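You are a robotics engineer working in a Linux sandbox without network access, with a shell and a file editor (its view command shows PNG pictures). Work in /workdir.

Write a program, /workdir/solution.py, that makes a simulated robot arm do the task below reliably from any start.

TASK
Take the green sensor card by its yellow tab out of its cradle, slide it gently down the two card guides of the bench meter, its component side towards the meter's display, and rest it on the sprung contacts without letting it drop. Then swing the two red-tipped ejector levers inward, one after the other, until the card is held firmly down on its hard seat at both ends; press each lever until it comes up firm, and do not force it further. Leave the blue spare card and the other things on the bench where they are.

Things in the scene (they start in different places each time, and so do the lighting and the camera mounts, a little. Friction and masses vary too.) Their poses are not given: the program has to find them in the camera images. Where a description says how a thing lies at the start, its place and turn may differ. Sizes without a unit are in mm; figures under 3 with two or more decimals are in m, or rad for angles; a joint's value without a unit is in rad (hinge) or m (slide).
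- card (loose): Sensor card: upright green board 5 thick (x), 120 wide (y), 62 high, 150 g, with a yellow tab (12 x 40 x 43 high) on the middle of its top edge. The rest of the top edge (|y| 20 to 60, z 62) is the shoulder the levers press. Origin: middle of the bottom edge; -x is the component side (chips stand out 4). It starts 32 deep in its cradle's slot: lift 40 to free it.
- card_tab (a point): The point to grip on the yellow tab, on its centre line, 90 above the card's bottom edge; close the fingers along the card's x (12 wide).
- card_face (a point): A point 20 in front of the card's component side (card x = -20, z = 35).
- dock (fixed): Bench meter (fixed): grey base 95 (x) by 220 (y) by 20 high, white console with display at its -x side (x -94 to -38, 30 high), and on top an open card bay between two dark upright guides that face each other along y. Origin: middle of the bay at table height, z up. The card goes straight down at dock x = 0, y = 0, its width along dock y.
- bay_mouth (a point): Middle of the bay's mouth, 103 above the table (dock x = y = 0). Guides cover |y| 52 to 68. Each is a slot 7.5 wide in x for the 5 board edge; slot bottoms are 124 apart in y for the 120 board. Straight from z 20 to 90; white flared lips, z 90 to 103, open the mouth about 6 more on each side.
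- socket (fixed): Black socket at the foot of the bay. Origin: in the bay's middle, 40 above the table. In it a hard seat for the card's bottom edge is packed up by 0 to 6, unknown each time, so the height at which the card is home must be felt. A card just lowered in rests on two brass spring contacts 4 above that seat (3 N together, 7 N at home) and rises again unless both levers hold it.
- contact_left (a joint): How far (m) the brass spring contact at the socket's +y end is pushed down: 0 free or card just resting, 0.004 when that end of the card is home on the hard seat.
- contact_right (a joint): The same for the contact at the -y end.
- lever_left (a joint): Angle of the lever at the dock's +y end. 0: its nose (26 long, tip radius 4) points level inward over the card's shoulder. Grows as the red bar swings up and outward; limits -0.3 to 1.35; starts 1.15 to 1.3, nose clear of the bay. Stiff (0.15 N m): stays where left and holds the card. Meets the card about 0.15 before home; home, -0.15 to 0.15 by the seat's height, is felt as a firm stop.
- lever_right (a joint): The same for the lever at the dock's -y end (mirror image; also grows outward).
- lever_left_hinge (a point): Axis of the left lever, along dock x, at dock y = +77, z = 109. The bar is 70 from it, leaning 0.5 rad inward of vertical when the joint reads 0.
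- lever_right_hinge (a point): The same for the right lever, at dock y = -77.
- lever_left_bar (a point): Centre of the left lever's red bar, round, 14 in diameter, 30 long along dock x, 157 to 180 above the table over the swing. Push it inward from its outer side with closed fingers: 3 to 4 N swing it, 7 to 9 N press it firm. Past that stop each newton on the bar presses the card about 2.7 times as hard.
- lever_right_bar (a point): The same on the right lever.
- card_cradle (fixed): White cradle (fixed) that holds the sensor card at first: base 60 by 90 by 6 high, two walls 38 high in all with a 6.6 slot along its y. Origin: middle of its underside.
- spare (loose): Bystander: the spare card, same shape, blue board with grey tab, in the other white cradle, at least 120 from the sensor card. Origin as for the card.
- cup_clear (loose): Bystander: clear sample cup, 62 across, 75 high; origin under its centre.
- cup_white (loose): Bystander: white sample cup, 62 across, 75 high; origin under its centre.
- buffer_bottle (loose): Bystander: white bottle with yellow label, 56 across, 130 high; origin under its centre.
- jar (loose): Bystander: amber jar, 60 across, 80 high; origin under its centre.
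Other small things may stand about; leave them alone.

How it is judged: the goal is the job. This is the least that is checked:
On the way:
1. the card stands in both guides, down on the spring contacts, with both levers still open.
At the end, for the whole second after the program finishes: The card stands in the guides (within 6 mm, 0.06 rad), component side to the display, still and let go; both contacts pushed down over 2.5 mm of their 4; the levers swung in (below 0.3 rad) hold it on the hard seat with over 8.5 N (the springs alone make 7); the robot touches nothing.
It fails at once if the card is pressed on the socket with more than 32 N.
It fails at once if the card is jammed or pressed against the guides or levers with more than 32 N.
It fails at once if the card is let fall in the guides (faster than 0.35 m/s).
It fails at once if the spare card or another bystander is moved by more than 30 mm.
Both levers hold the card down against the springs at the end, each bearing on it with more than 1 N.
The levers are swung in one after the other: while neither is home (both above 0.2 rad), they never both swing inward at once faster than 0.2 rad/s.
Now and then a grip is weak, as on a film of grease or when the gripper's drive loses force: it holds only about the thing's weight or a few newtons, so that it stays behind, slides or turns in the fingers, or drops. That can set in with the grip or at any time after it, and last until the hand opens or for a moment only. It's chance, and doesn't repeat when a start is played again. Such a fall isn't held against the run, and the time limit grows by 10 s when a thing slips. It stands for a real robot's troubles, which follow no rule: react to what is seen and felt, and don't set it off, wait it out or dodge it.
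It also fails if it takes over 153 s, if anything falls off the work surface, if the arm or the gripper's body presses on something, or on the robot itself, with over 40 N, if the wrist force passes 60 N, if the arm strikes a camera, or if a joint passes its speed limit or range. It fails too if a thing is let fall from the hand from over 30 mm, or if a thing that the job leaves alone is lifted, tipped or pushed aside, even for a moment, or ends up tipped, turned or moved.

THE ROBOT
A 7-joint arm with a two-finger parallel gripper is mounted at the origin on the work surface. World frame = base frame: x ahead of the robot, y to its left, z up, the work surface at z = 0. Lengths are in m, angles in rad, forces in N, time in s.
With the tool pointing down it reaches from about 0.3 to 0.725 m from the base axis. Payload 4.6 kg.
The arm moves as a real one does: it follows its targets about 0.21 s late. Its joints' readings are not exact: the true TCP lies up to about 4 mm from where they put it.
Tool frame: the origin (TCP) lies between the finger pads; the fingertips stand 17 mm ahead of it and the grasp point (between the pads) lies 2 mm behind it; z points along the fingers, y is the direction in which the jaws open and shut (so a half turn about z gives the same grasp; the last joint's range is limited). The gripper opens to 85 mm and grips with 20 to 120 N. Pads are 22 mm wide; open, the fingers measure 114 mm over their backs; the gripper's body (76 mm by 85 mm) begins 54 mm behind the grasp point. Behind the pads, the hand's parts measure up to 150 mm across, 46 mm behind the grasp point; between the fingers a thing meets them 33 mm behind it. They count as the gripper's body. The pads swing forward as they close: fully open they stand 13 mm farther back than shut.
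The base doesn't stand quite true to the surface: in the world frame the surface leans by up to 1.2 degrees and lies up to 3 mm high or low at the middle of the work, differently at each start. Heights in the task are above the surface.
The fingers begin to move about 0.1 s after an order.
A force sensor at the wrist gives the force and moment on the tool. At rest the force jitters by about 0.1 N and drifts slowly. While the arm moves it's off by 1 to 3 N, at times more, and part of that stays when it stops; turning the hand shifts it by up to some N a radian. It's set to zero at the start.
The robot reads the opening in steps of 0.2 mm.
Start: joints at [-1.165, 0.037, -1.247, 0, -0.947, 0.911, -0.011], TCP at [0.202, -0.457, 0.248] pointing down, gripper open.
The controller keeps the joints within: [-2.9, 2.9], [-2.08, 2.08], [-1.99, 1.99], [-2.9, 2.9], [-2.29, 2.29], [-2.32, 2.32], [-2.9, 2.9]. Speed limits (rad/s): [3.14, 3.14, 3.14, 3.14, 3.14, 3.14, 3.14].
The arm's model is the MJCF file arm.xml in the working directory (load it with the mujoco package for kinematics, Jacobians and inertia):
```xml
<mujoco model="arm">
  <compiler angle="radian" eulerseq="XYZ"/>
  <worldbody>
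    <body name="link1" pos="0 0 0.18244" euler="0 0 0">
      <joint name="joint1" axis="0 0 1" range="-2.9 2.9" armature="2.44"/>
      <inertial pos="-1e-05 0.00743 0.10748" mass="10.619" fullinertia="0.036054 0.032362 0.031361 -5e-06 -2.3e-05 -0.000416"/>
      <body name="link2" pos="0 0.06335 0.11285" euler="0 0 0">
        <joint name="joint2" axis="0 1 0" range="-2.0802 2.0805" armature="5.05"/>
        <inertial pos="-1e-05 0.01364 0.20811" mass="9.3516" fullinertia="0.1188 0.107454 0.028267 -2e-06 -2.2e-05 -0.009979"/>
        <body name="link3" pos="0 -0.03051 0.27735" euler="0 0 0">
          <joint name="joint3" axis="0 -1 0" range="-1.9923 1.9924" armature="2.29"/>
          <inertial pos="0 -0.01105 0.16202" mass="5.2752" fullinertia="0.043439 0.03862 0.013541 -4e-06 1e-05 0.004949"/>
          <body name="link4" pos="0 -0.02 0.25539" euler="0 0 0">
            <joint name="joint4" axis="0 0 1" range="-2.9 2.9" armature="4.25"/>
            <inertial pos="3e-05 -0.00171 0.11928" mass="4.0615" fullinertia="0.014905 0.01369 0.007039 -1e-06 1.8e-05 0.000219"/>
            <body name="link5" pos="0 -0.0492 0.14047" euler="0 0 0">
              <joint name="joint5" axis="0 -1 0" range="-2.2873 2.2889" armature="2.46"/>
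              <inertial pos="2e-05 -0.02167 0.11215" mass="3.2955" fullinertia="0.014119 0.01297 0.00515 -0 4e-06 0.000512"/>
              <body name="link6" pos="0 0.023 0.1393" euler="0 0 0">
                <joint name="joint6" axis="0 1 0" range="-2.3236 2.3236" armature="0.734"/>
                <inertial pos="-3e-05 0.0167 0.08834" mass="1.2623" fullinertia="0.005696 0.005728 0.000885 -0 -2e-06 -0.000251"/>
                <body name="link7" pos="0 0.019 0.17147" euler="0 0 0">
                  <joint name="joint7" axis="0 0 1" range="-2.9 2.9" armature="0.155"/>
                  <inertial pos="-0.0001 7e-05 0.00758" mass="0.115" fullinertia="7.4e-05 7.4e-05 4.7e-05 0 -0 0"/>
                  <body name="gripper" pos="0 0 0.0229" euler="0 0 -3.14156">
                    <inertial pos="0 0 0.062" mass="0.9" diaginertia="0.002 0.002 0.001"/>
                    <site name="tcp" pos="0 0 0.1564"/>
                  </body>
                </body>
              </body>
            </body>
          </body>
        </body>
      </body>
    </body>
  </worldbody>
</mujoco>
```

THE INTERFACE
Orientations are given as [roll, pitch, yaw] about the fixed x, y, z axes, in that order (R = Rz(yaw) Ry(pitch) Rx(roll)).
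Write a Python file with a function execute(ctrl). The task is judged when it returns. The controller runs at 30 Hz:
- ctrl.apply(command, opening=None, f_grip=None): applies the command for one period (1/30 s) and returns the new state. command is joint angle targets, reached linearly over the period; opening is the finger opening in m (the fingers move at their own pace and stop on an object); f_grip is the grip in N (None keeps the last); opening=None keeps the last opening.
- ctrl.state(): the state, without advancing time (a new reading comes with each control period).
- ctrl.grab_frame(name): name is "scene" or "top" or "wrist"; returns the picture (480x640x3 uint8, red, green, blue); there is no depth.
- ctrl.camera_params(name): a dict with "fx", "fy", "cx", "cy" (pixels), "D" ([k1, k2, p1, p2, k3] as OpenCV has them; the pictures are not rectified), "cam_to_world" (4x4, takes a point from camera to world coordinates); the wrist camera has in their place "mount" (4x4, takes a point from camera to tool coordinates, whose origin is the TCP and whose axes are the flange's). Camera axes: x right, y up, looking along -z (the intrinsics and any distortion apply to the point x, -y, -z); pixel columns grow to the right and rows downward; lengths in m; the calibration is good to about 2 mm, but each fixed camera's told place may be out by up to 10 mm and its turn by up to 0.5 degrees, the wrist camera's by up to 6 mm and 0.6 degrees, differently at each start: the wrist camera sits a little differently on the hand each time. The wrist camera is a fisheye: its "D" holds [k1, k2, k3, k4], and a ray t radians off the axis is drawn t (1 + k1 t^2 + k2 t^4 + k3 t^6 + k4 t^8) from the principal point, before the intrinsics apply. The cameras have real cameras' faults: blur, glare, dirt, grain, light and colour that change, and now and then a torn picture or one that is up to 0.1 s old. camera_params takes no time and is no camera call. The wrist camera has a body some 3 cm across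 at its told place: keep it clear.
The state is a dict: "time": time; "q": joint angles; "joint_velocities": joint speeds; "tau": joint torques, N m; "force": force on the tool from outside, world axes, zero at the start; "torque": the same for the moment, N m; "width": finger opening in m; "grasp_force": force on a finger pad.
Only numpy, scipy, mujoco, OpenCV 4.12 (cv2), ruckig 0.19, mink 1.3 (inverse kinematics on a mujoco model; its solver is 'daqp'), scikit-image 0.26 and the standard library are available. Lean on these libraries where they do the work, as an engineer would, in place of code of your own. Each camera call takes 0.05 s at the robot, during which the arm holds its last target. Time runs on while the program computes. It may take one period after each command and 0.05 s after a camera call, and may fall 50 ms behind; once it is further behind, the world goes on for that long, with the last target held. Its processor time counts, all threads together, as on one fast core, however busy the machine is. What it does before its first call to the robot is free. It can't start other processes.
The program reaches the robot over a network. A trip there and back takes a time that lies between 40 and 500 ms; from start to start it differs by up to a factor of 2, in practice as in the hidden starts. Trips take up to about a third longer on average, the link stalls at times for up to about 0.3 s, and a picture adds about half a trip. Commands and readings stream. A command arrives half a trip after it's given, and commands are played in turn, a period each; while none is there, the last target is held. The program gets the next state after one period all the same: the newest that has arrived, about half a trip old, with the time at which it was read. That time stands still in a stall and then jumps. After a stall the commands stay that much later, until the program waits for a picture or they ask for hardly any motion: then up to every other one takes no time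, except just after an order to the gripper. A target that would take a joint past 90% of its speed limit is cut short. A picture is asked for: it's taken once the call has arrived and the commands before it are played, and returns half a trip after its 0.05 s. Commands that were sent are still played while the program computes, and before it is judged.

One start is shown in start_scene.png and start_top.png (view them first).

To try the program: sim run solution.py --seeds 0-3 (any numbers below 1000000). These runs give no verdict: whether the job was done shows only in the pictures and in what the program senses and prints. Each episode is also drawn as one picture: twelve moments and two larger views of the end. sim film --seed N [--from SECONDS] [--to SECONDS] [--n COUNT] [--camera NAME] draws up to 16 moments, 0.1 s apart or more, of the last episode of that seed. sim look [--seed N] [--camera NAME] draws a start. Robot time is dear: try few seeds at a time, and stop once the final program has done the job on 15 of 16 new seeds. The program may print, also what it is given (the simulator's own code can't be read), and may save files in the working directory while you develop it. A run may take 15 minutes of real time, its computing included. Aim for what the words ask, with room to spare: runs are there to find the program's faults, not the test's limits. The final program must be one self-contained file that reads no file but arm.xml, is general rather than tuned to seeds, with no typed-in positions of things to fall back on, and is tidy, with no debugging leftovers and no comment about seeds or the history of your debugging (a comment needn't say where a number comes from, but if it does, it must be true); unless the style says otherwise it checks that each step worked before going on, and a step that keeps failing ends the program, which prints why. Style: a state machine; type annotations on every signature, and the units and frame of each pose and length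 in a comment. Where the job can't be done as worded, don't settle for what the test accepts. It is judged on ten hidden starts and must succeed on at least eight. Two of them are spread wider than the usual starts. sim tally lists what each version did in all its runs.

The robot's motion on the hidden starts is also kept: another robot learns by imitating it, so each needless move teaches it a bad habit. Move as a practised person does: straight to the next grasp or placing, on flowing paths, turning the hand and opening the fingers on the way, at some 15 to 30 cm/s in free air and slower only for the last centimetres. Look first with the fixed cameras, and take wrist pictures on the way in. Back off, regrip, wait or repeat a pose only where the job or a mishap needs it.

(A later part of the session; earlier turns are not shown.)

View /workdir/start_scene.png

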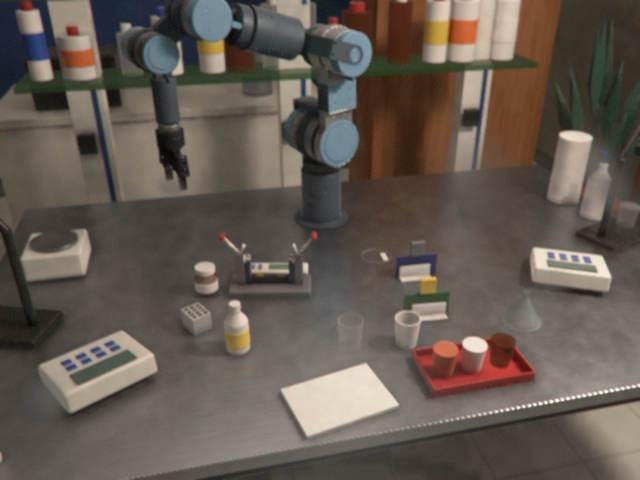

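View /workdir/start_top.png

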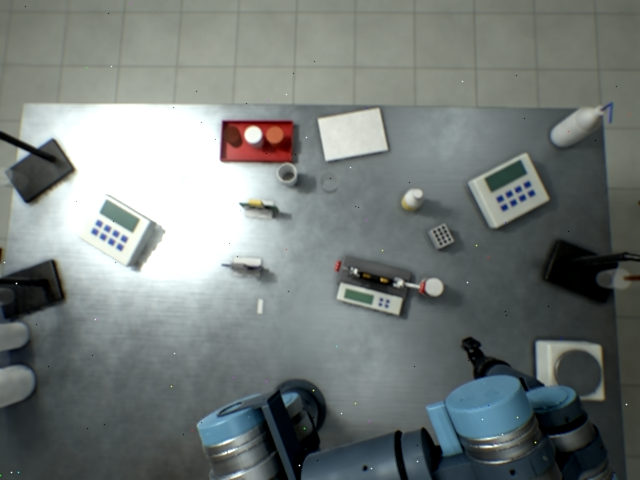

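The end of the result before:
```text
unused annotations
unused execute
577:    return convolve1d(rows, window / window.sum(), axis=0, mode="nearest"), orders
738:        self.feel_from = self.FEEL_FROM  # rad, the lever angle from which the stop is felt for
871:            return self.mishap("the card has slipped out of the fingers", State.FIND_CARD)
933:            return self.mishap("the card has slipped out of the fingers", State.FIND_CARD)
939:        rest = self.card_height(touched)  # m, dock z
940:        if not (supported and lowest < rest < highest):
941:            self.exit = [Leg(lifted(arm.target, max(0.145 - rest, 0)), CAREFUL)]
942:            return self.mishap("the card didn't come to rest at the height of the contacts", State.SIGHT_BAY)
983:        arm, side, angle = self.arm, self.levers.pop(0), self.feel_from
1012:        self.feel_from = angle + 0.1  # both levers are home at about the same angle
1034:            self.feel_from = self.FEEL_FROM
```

```bash
cd /workdir && md5sum solution.py && sim run solution.py --seeds 100-103 2>&1 | tee v1.txt
```

```text
bc7fedb23bb3acf891db8c070823a571  solution.py
seed 100: ran (45.16 s, 0.73 s of it while the program computed)
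  peaks (forces smoothed over 0.04 s; joint_speed as a share of its limit): {'wrist_N': 9.57, 'joint_speed': 0.31}
  printed:
      0.0 s  SURVEY
      1.2 s  SIGHT_CARD
      6.0 s  GRASP
      9.0 s  CARRY
     11.9 s  SIGHT_BAY
     12.9 s  LOWER
     21.5 s  RELEASE
     22.3 s  SWING_LEVER
             the lever is firm at 0.04 rad under 7.1 N
     32.0 s  SWING_LEVER
             the lever is firm at 0.03 rad under 7.8 N
     41.0 s  INSPECT
    The card is on its seat under both levers.
seed 101: ran (45.99 s, 0.72 s of it while the program computed)
  peaks (forces smoothed over 0.04 s; joint_speed as a share of its limit): {'wrist_N': 9.72, 'joint_speed': 0.25}
  printed:
      0.0 s  SURVEY
      1.3 s  SIGHT_CARD
      5.9 s  GRASP
      8.8 s  CARRY
     11.5 s  SIGHT_BAY
     12.5 s  LOWER
     21.7 s  RELEASE
     22.2 s  SWING_LEVER
             the lever is firm at 0.06 rad under 7.2 N
     32.7 s  SWING_LEVER
             the lever is firm at 0.04 rad under 7.5 N
     41.8 s  INSPECT
    The card is on its seat under both levers.
seed 102: ran (51.34 s, 0.75 s of it while the program computed)
  peaks (forces smoothed over 0.04 s; joint_speed as a share of its limit): {'wrist_N': 9.68, 'joint_speed': 0.35}
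  printed:
      0.0 s  SURVEY
      1.4 s  SIGHT_CARD
      6.0 s  GRASP
      9.1 s  CARRY
     11.7 s  SIGHT_BAY
     13.2 s  LOWER
     23.6 s  RELEASE
     24.4 s  SWING_LEVER
             the lever is firm at 0.01 rad under 7.5 N
     36.7 s  SWING_LEVER
             the lever is firm at -0.04 rad under 7.6 N
     47.0 s  INSPECT
    The card is on its seat under both levers.
seed 103: ran (46.11 s, 0.76 s of it while the program computed)
  peaks (forces smoothed over 0.04 s; joint_speed as a share of its limit): {'wrist_N': 9.79, 'joint_speed': 0.29}
  printed:
      0.0 s  SURVEY
      1.1 s  SIGHT_CARD
      5.6 s  GRASP
      8.4 s  CARRY
     11.5 s  SIGHT_BAY
     12.3 s  LOWER
     21.2 s  RELEASE
     21.8 s  SWING_LEVER
             the lever is firm at -0.03 rad under 7.1 N
     33.2 s  SWING_LEVER
             the lever is firm at -0.07 rad under 7.4 N
     42.1 s  INSPECT
    The card is on its seat under both levers.
seed 100 drawn, picture: /workdir/pics/film_34_100.png
seed 101 drawn, picture: /workdir/pics/film_34_101.png
seed 102 drawn, picture: /workdir/pics/film_34_102.png
seed 103 drawn, picture: /workdir/pics/film_34_103.png
4 run
```

```bash
cd /workdir && sim run solution.py --seeds 104-107 > v2.txt 2>&1; grep -v "^ *[0-9.]* s  [A-Z_]*$" v2.txt
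```

View /workdir/pics/film_34_102.png

```text
seed 104: ran (44.97 s, 0.74 s of it while the program computed)
  peaks (forces smoothed over 0.04 s; joint_speed as a share of its limit): {'wrist_N': 8.67, 'joint_speed': 0.26}
  printed:
             the lever is firm at -0.02 rad under 7.5 N
             the lever is firm at -0.03 rad under 7.4 N
    The card is on its seat under both levers.
seed 105: ran (47.98 s, 0.67 s of it while the program computed)
  peaks (forces smoothed over 0.04 s; joint_speed as a share of its limit): {'wrist_N': 15.57, 'joint_speed': 0.27}
  printed:
             the lever is firm at -0.07 rad under 7.0 N
             the lever is firm at -0.11 rad under 7.4 N
    The card is on its seat under both levers.
seed 106: ran (53.93 s, 0.82 s of it while the program computed)
  peaks (forces smoothed over 0.04 s; joint_speed as a share of its limit): {'wrist_N': 15.7, 'joint_speed': 0.3}
  printed:
             the card has slipped out of the fingers
             the lever is firm at -0.11 rad under 7.0 N
             the lever is firm at -0.16 rad under 7.5 N
    The card is on its seat under both levers.
seed 107: ran (41.02 s, 0.66 s of it while the program computed)
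  peaks (forces smoothed over 0.04 s; joint_speed as a share of its limit): {'wrist_N': 14.06, 'joint_speed': 0.32}
  printed:
             the lever is firm at 0.07 rad under 7.2 N
             the lever is firm at 0.06 rad under 7.3 N
    The card is on its seat under both levers.
seed 104 drawn, picture: /workdir/pics/film_38_104.png
seed 105 drawn, picture: /workdir/pics/film_38_105.png
seed 106 drawn, picture: /workdir/pics/film_38_106.png
seed 107 drawn, picture: /workdir/pics/film_38_107.png
4 run
```

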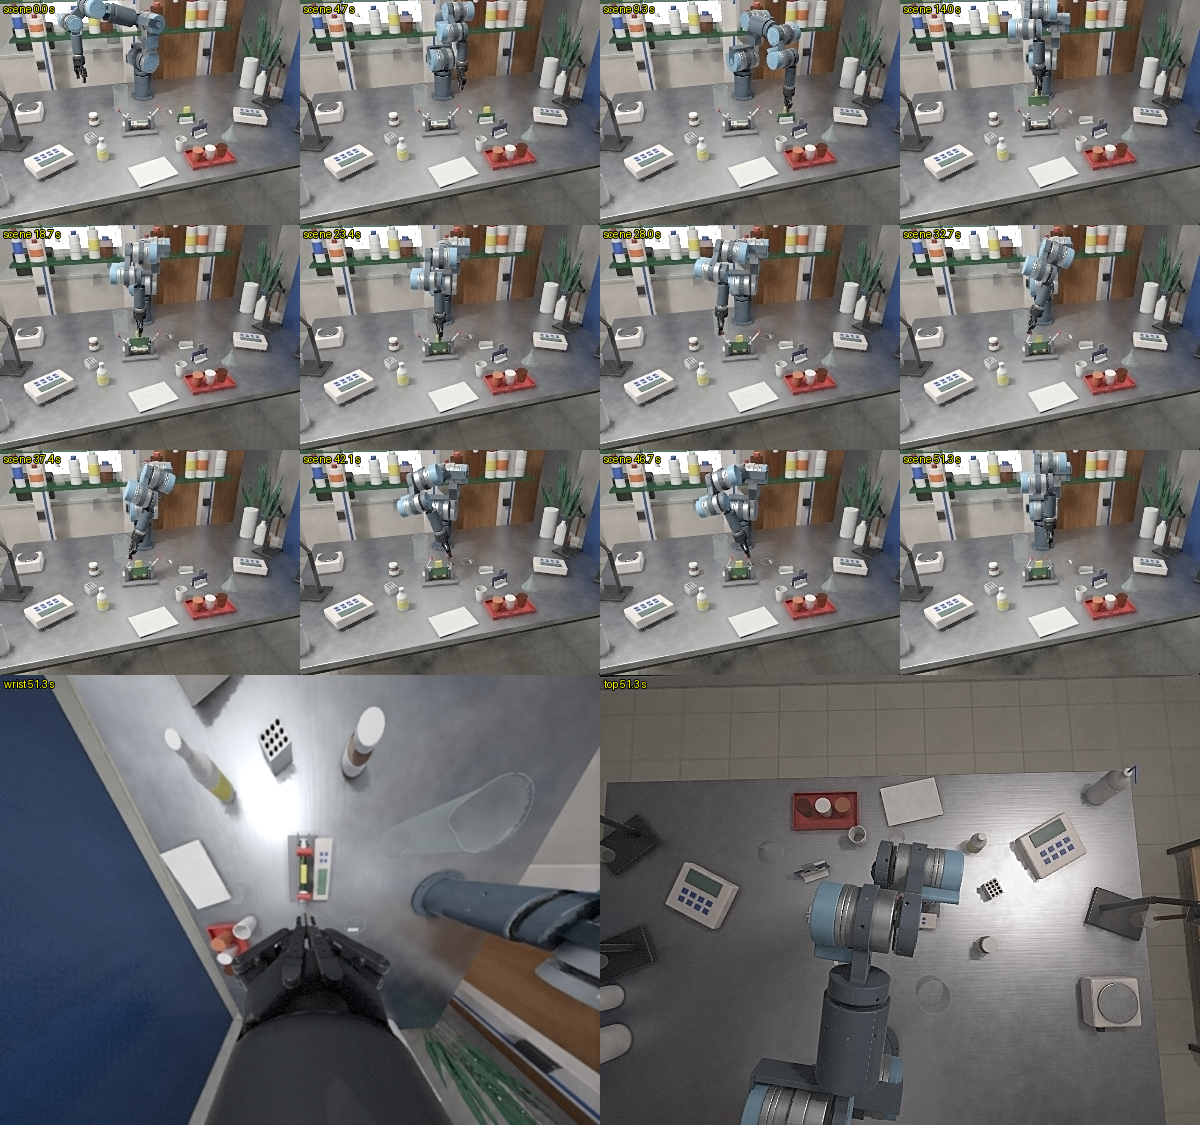

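```bash
cd /workdir && sed -n '/seed 106: ran/,/seed 107: ran/p' v2.txt; sim film --seed 106 --from 8 --to 18 --n 12 --camera wrist; sim tally | tail -2
```

```bash
cd /workdir && sim run solution.py --seeds 108-111 > v3.txt 2>&1; grep -v "^ *[0-9.]* s  [A-Z_]*$" v3.txt
```

```text
seed 106: ran (53.93 s, 0.82 s of it while the program computed)
  peaks (forces smoothed over 0.04 s; joint_speed as a share of its limit): {'wrist_N': 15.7, 'joint_speed': 0.3}
  printed:
      0.0 s  SURVEY
      1.1 s  SIGHT_CARD
      5.6 s  GRASP
      8.3 s  CARRY
             the card has slipped out of the fingers
      9.7 s  FIND_CARD
      9.7 s  SIGHT_CARD
     11.8 s  GRASP
     14.5 s  CARRY
     17.2 s  SIGHT_BAY
     18.1 s  LOWER
     27.5 s  RELEASE
     28.0 s  SWING_LEVER
             the lever is firm at -0.11 rad under 7.0 N
     40.9 s  SWING_LEVER
             the lever is firm at -0.16 rad under 7.5 N
     50.1 s  INSPECT
    The card is on its seat under both levers.
seed 107: ran (41.02 s, 0.66 s of it while the program computed)
picture: /workdir/pics/part_0_106.png
version 15, dev_A.py: 1 runs, on seeds 22; peak wrist force 14 N, highest fall 0 mm, largest shift of a thing to be left alone 0 mm
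version 16, solution.py as it stands: 8 runs, on seeds 100-107; peak wrist force 16 N, highest fall 0 mm, largest shift of a thing to be left alone 0 mm
```

```text
seed 108: ran (42.15 s, 0.63 s of it while the program computed)
  peaks (forces smoothed over 0.04 s; joint_speed as a share of its limit): {'wrist_N': 9.42, 'joint_speed': 0.34}
  printed:
             the lever is firm at 0.05 rad under 7.2 N
             the lever is firm at 0.02 rad under 7.2 N
    The card is on its seat under both levers.
seed 109: ran (47.48 s, 0.75 s of it while the program computed)
  peaks (forces smoothed over 0.04 s; joint_speed as a share of its limit): {'wrist_N': 8.87, 'joint_speed': 0.27}
  printed:
             the lever is firm at -0.12 rad under 7.2 N
             the lever is firm at -0.11 rad under 7.7 N
    The card is on its seat under both levers.
seed 110: ran (47.81 s, 0.68 s of it while the program computed)
  peaks (forces smoothed over 0.04 s; joint_speed as a share of its limit): {'wrist_N': 8.28, 'joint_speed': 0.25}
  printed:
             the lever is firm at 0.01 rad under 7.1 N
             the lever is firm at 0.00 rad under 7.5 N
    The card is on its seat under both levers.
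seed 111: ran (44.51 s, 0.72 s of it while the program computed)
  peaks (forces smoothed over 0.04 s; joint_speed as a share of its limit): {'wrist_N': 8.52, 'joint_speed': 0.26}
  printed:
             the lever is firm at 0.08 rad under 7.3 N
             the lever is firm at 0.07 rad under 7.4 N
    The card is on its seat under both levers.
seed 108 drawn, picture: /workdir/pics/film_42_108.png
seed 109 drawn, picture: /workdir/pics/film_42_109.png
seed 110 drawn, picture: /workdir/pics/film_42_110.png
seed 111 drawn, picture: /workdir/pics/film_42_111.png
4 run
```

View /workdir/pics/part_0_106.png

```bash
cd /workdir && sim run solution.py --seeds 112-115 > v4.txt 2>&1; grep -v "^ *[0-9.]* s  [A-Z_]*$" v4.txt; sim tally | tail -1
```

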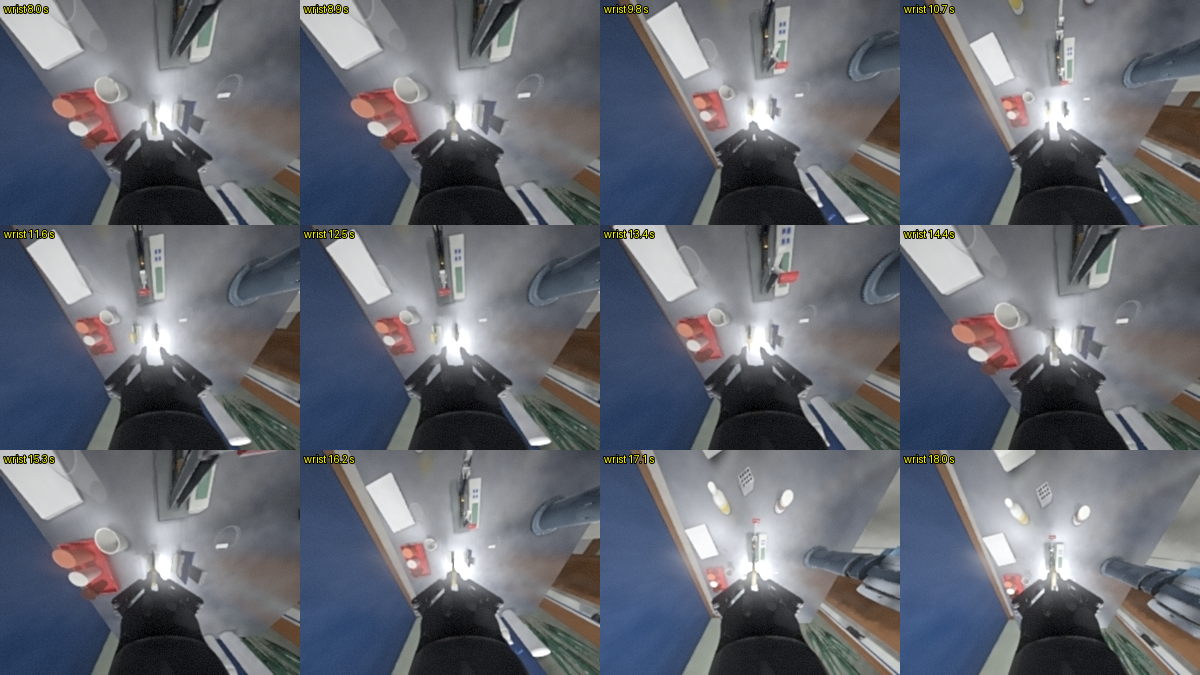

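```text
seed 112: ran (55.95 s, 0.78 s of it while the program computed)
  peaks (forces smoothed over 0.04 s; joint_speed as a share of its limit): {'wrist_N': 9.22, 'joint_speed': 0.32}
  printed:
             the lever is firm at -0.12 rad under 7.3 N
             the lever is firm at -0.14 rad under 7.6 N
    The card is on its seat under both levers.
seed 113: ran (54.26 s, 0.7 s of it while the program computed)
  peaks (forces smoothed over 0.04 s; joint_speed as a share of its limit): {'wrist_N': 8.61, 'joint_speed': 0.41}
  printed:
             the lever is firm at -0.11 rad under 7.1 N
             the lever is firm at -0.13 rad under 7.3 N
    The card is on its seat under both levers.
seed 114: ran (49.14 s, 0.84 s of it while the program computed)
  peaks (forces smoothed over 0.04 s; joint_speed as a share of its limit): {'wrist_N': 9.77, 'joint_speed': 0.37}
  printed:
             the lever is firm at -0.07 rad under 6.8 N
             the lever is firm at -0.10 rad under 7.4 N
    The card is on its seat under both levers.
seed 115: ran (53.38 s, 0.75 s of it while the program computed)
  peaks (forces smoothed over 0.04 s; joint_speed as a share of its limit): {'wrist_N': 8.52, 'joint_speed': 0.35}
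  printed:
             the lever is firm at -0.14 rad under 6.4 N
             the lever is firm at -0.13 rad under 7.4 N
    The card is on its seat under both levers.
seed 112 drawn, picture: /workdir/pics/film_46_112.png
seed 113 drawn, picture: /workdir/pics/film_46_113.png
seed 114 drawn, picture: /workdir/pics/film_46_114.png
seed 115 drawn, picture: /workdir/pics/film_46_115.png
4 run
version 16, solution.py as it stands: 16 runs, on seeds 100-115; peak wrist force 16 N, highest fall 0 mm, largest shift of a thing to be left alone 0 mm
```

```bash
cd /workdir && cat > ends.py <<'EOF'
import cv2,glob,numpy as np
T=[]
for s in range(100,116):
    im=cv2.imread(glob.glob(f'pics/film_*_{s}.png')[0])
    w=cv2.resize(im[675+135:675+255,260:360],None,fx=2,fy=2,interpolation=cv2.INTER_CUBIC)
    c=cv2.resize(im[450+85:450+155,900+100:900+180],(274,240),interpolation=cv2.INTER_CUBIC)
    t=np.hstack([w,c]); cv2.putText(t,str(s),(4,18),0,.6,(0,255,255),2); T.append(t)
cv2.imwrite('m.png',np.vstack([np.hstack(T[i:i+4]) for i in range(0,16,4)]))
EOF
python ends.py; sed -n '/seed 112: ran/,/seed 114: ran/p' v4.txt; cat v?.txt | grep -c "is on its seat"; md5sum solution.py; grep -n -i "seed\|debug" solution.py
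```

View /workdir/m.png

```text
seed 112: ran (55.95 s, 0.78 s of it while the program computed)
  peaks (forces smoothed over 0.04 s; joint_speed as a share of its limit): {'wrist_N': 9.22, 'joint_speed': 0.32}
  printed:
      0.0 s  SURVEY
      1.4 s  SIGHT_CARD
      6.1 s  GRASP
      9.0 s  CARRY
     12.0 s  SIGHT_BAY
     13.3 s  LOWER
     24.0 s  RELEASE
     24.8 s  SWING_LEVER
             the lever is firm at -0.12 rad under 7.3 N
     41.8 s  SWING_LEVER
             the lever is firm at -0.14 rad under 7.6 N
     51.5 s  INSPECT
    The card is on its seat under both levers.
seed 113: ran (54.26 s, 0.7 s of it while the program computed)
  peaks (forces smoothed over 0.04 s; joint_speed as a share of its limit): {'wrist_N': 8.61, 'joint_speed': 0.41}
  printed:
      0.0 s  SURVEY
      1.6 s  SIGHT_CARD
      6.4 s  GRASP
      9.3 s  CARRY
     12.6 s  SIGHT_BAY
     13.9 s  LOWER
     24.6 s  RELEASE
     25.3 s  SWING_LEVER
             the lever is firm at -0.11 rad under 7.1 N
     40.5 s  SWING_LEVER
             the lever is firm at -0.13 rad under 7.3 N
     50.0 s  INSPECT
    The card is on its seat under both levers.
seed 114: ran (49.14 s, 0.84 s of it while the program computed)
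16
bc7fedb23bb3acf891db8c070823a571  solution.py
```

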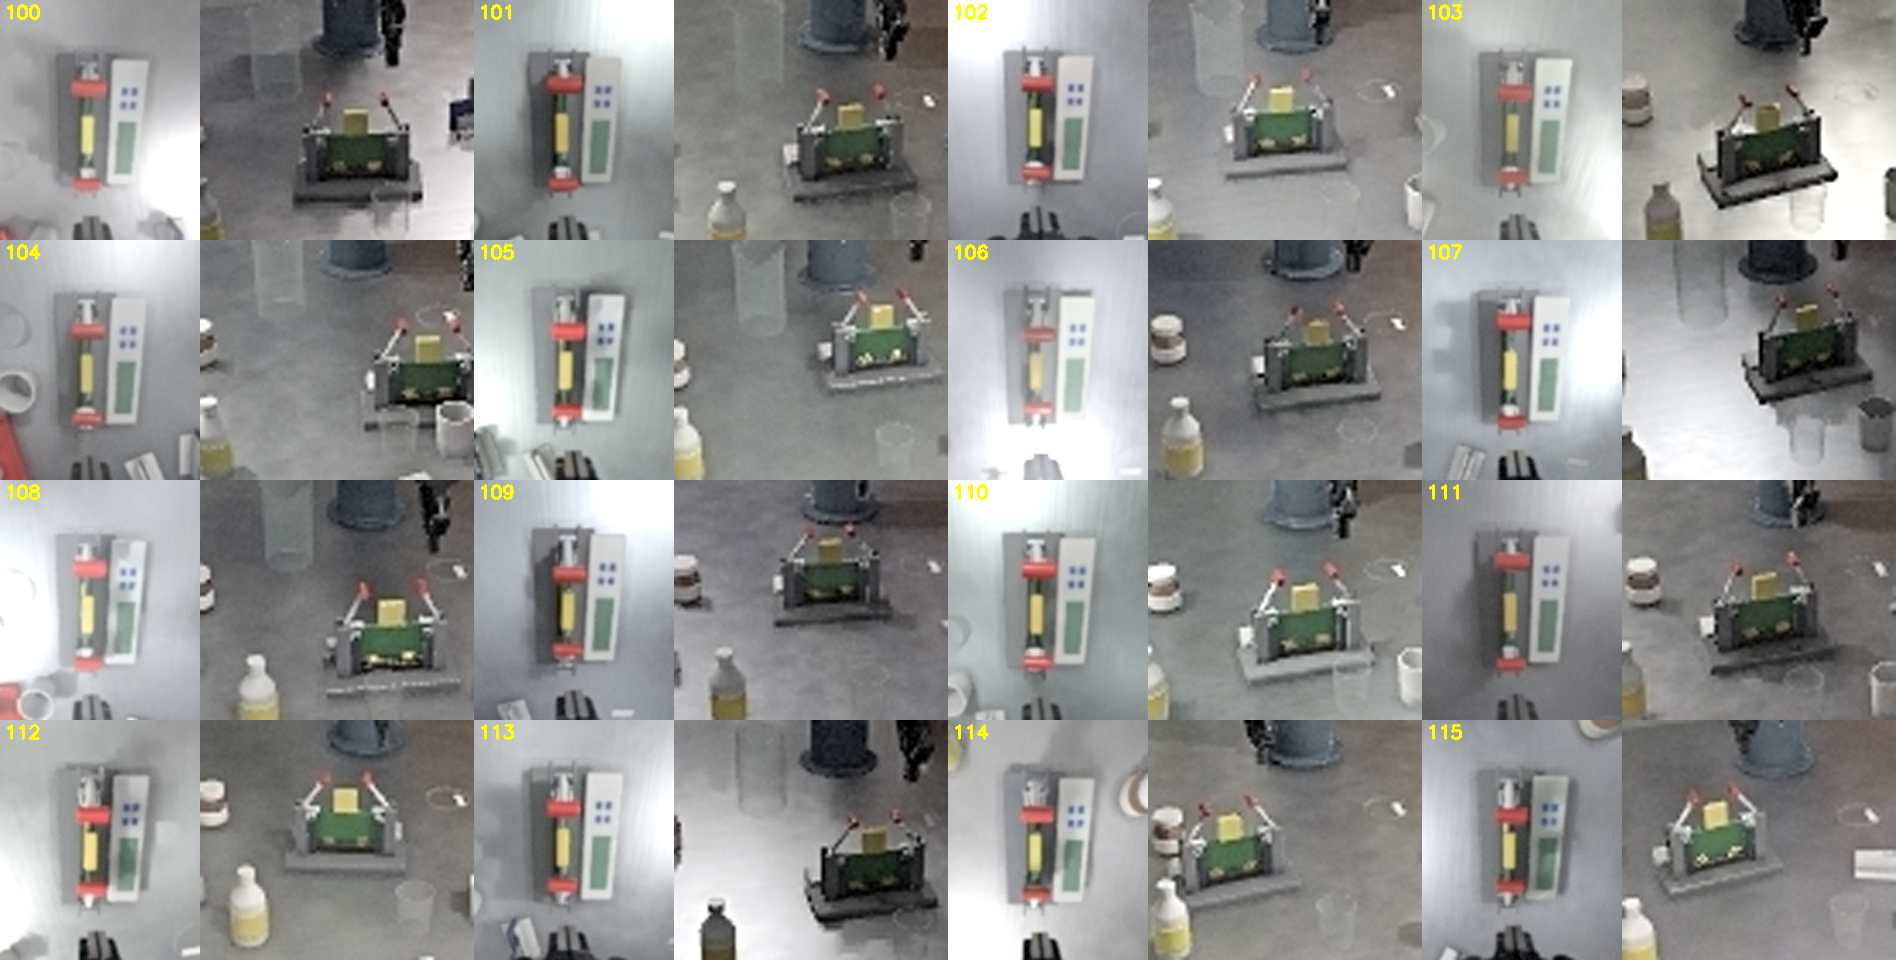

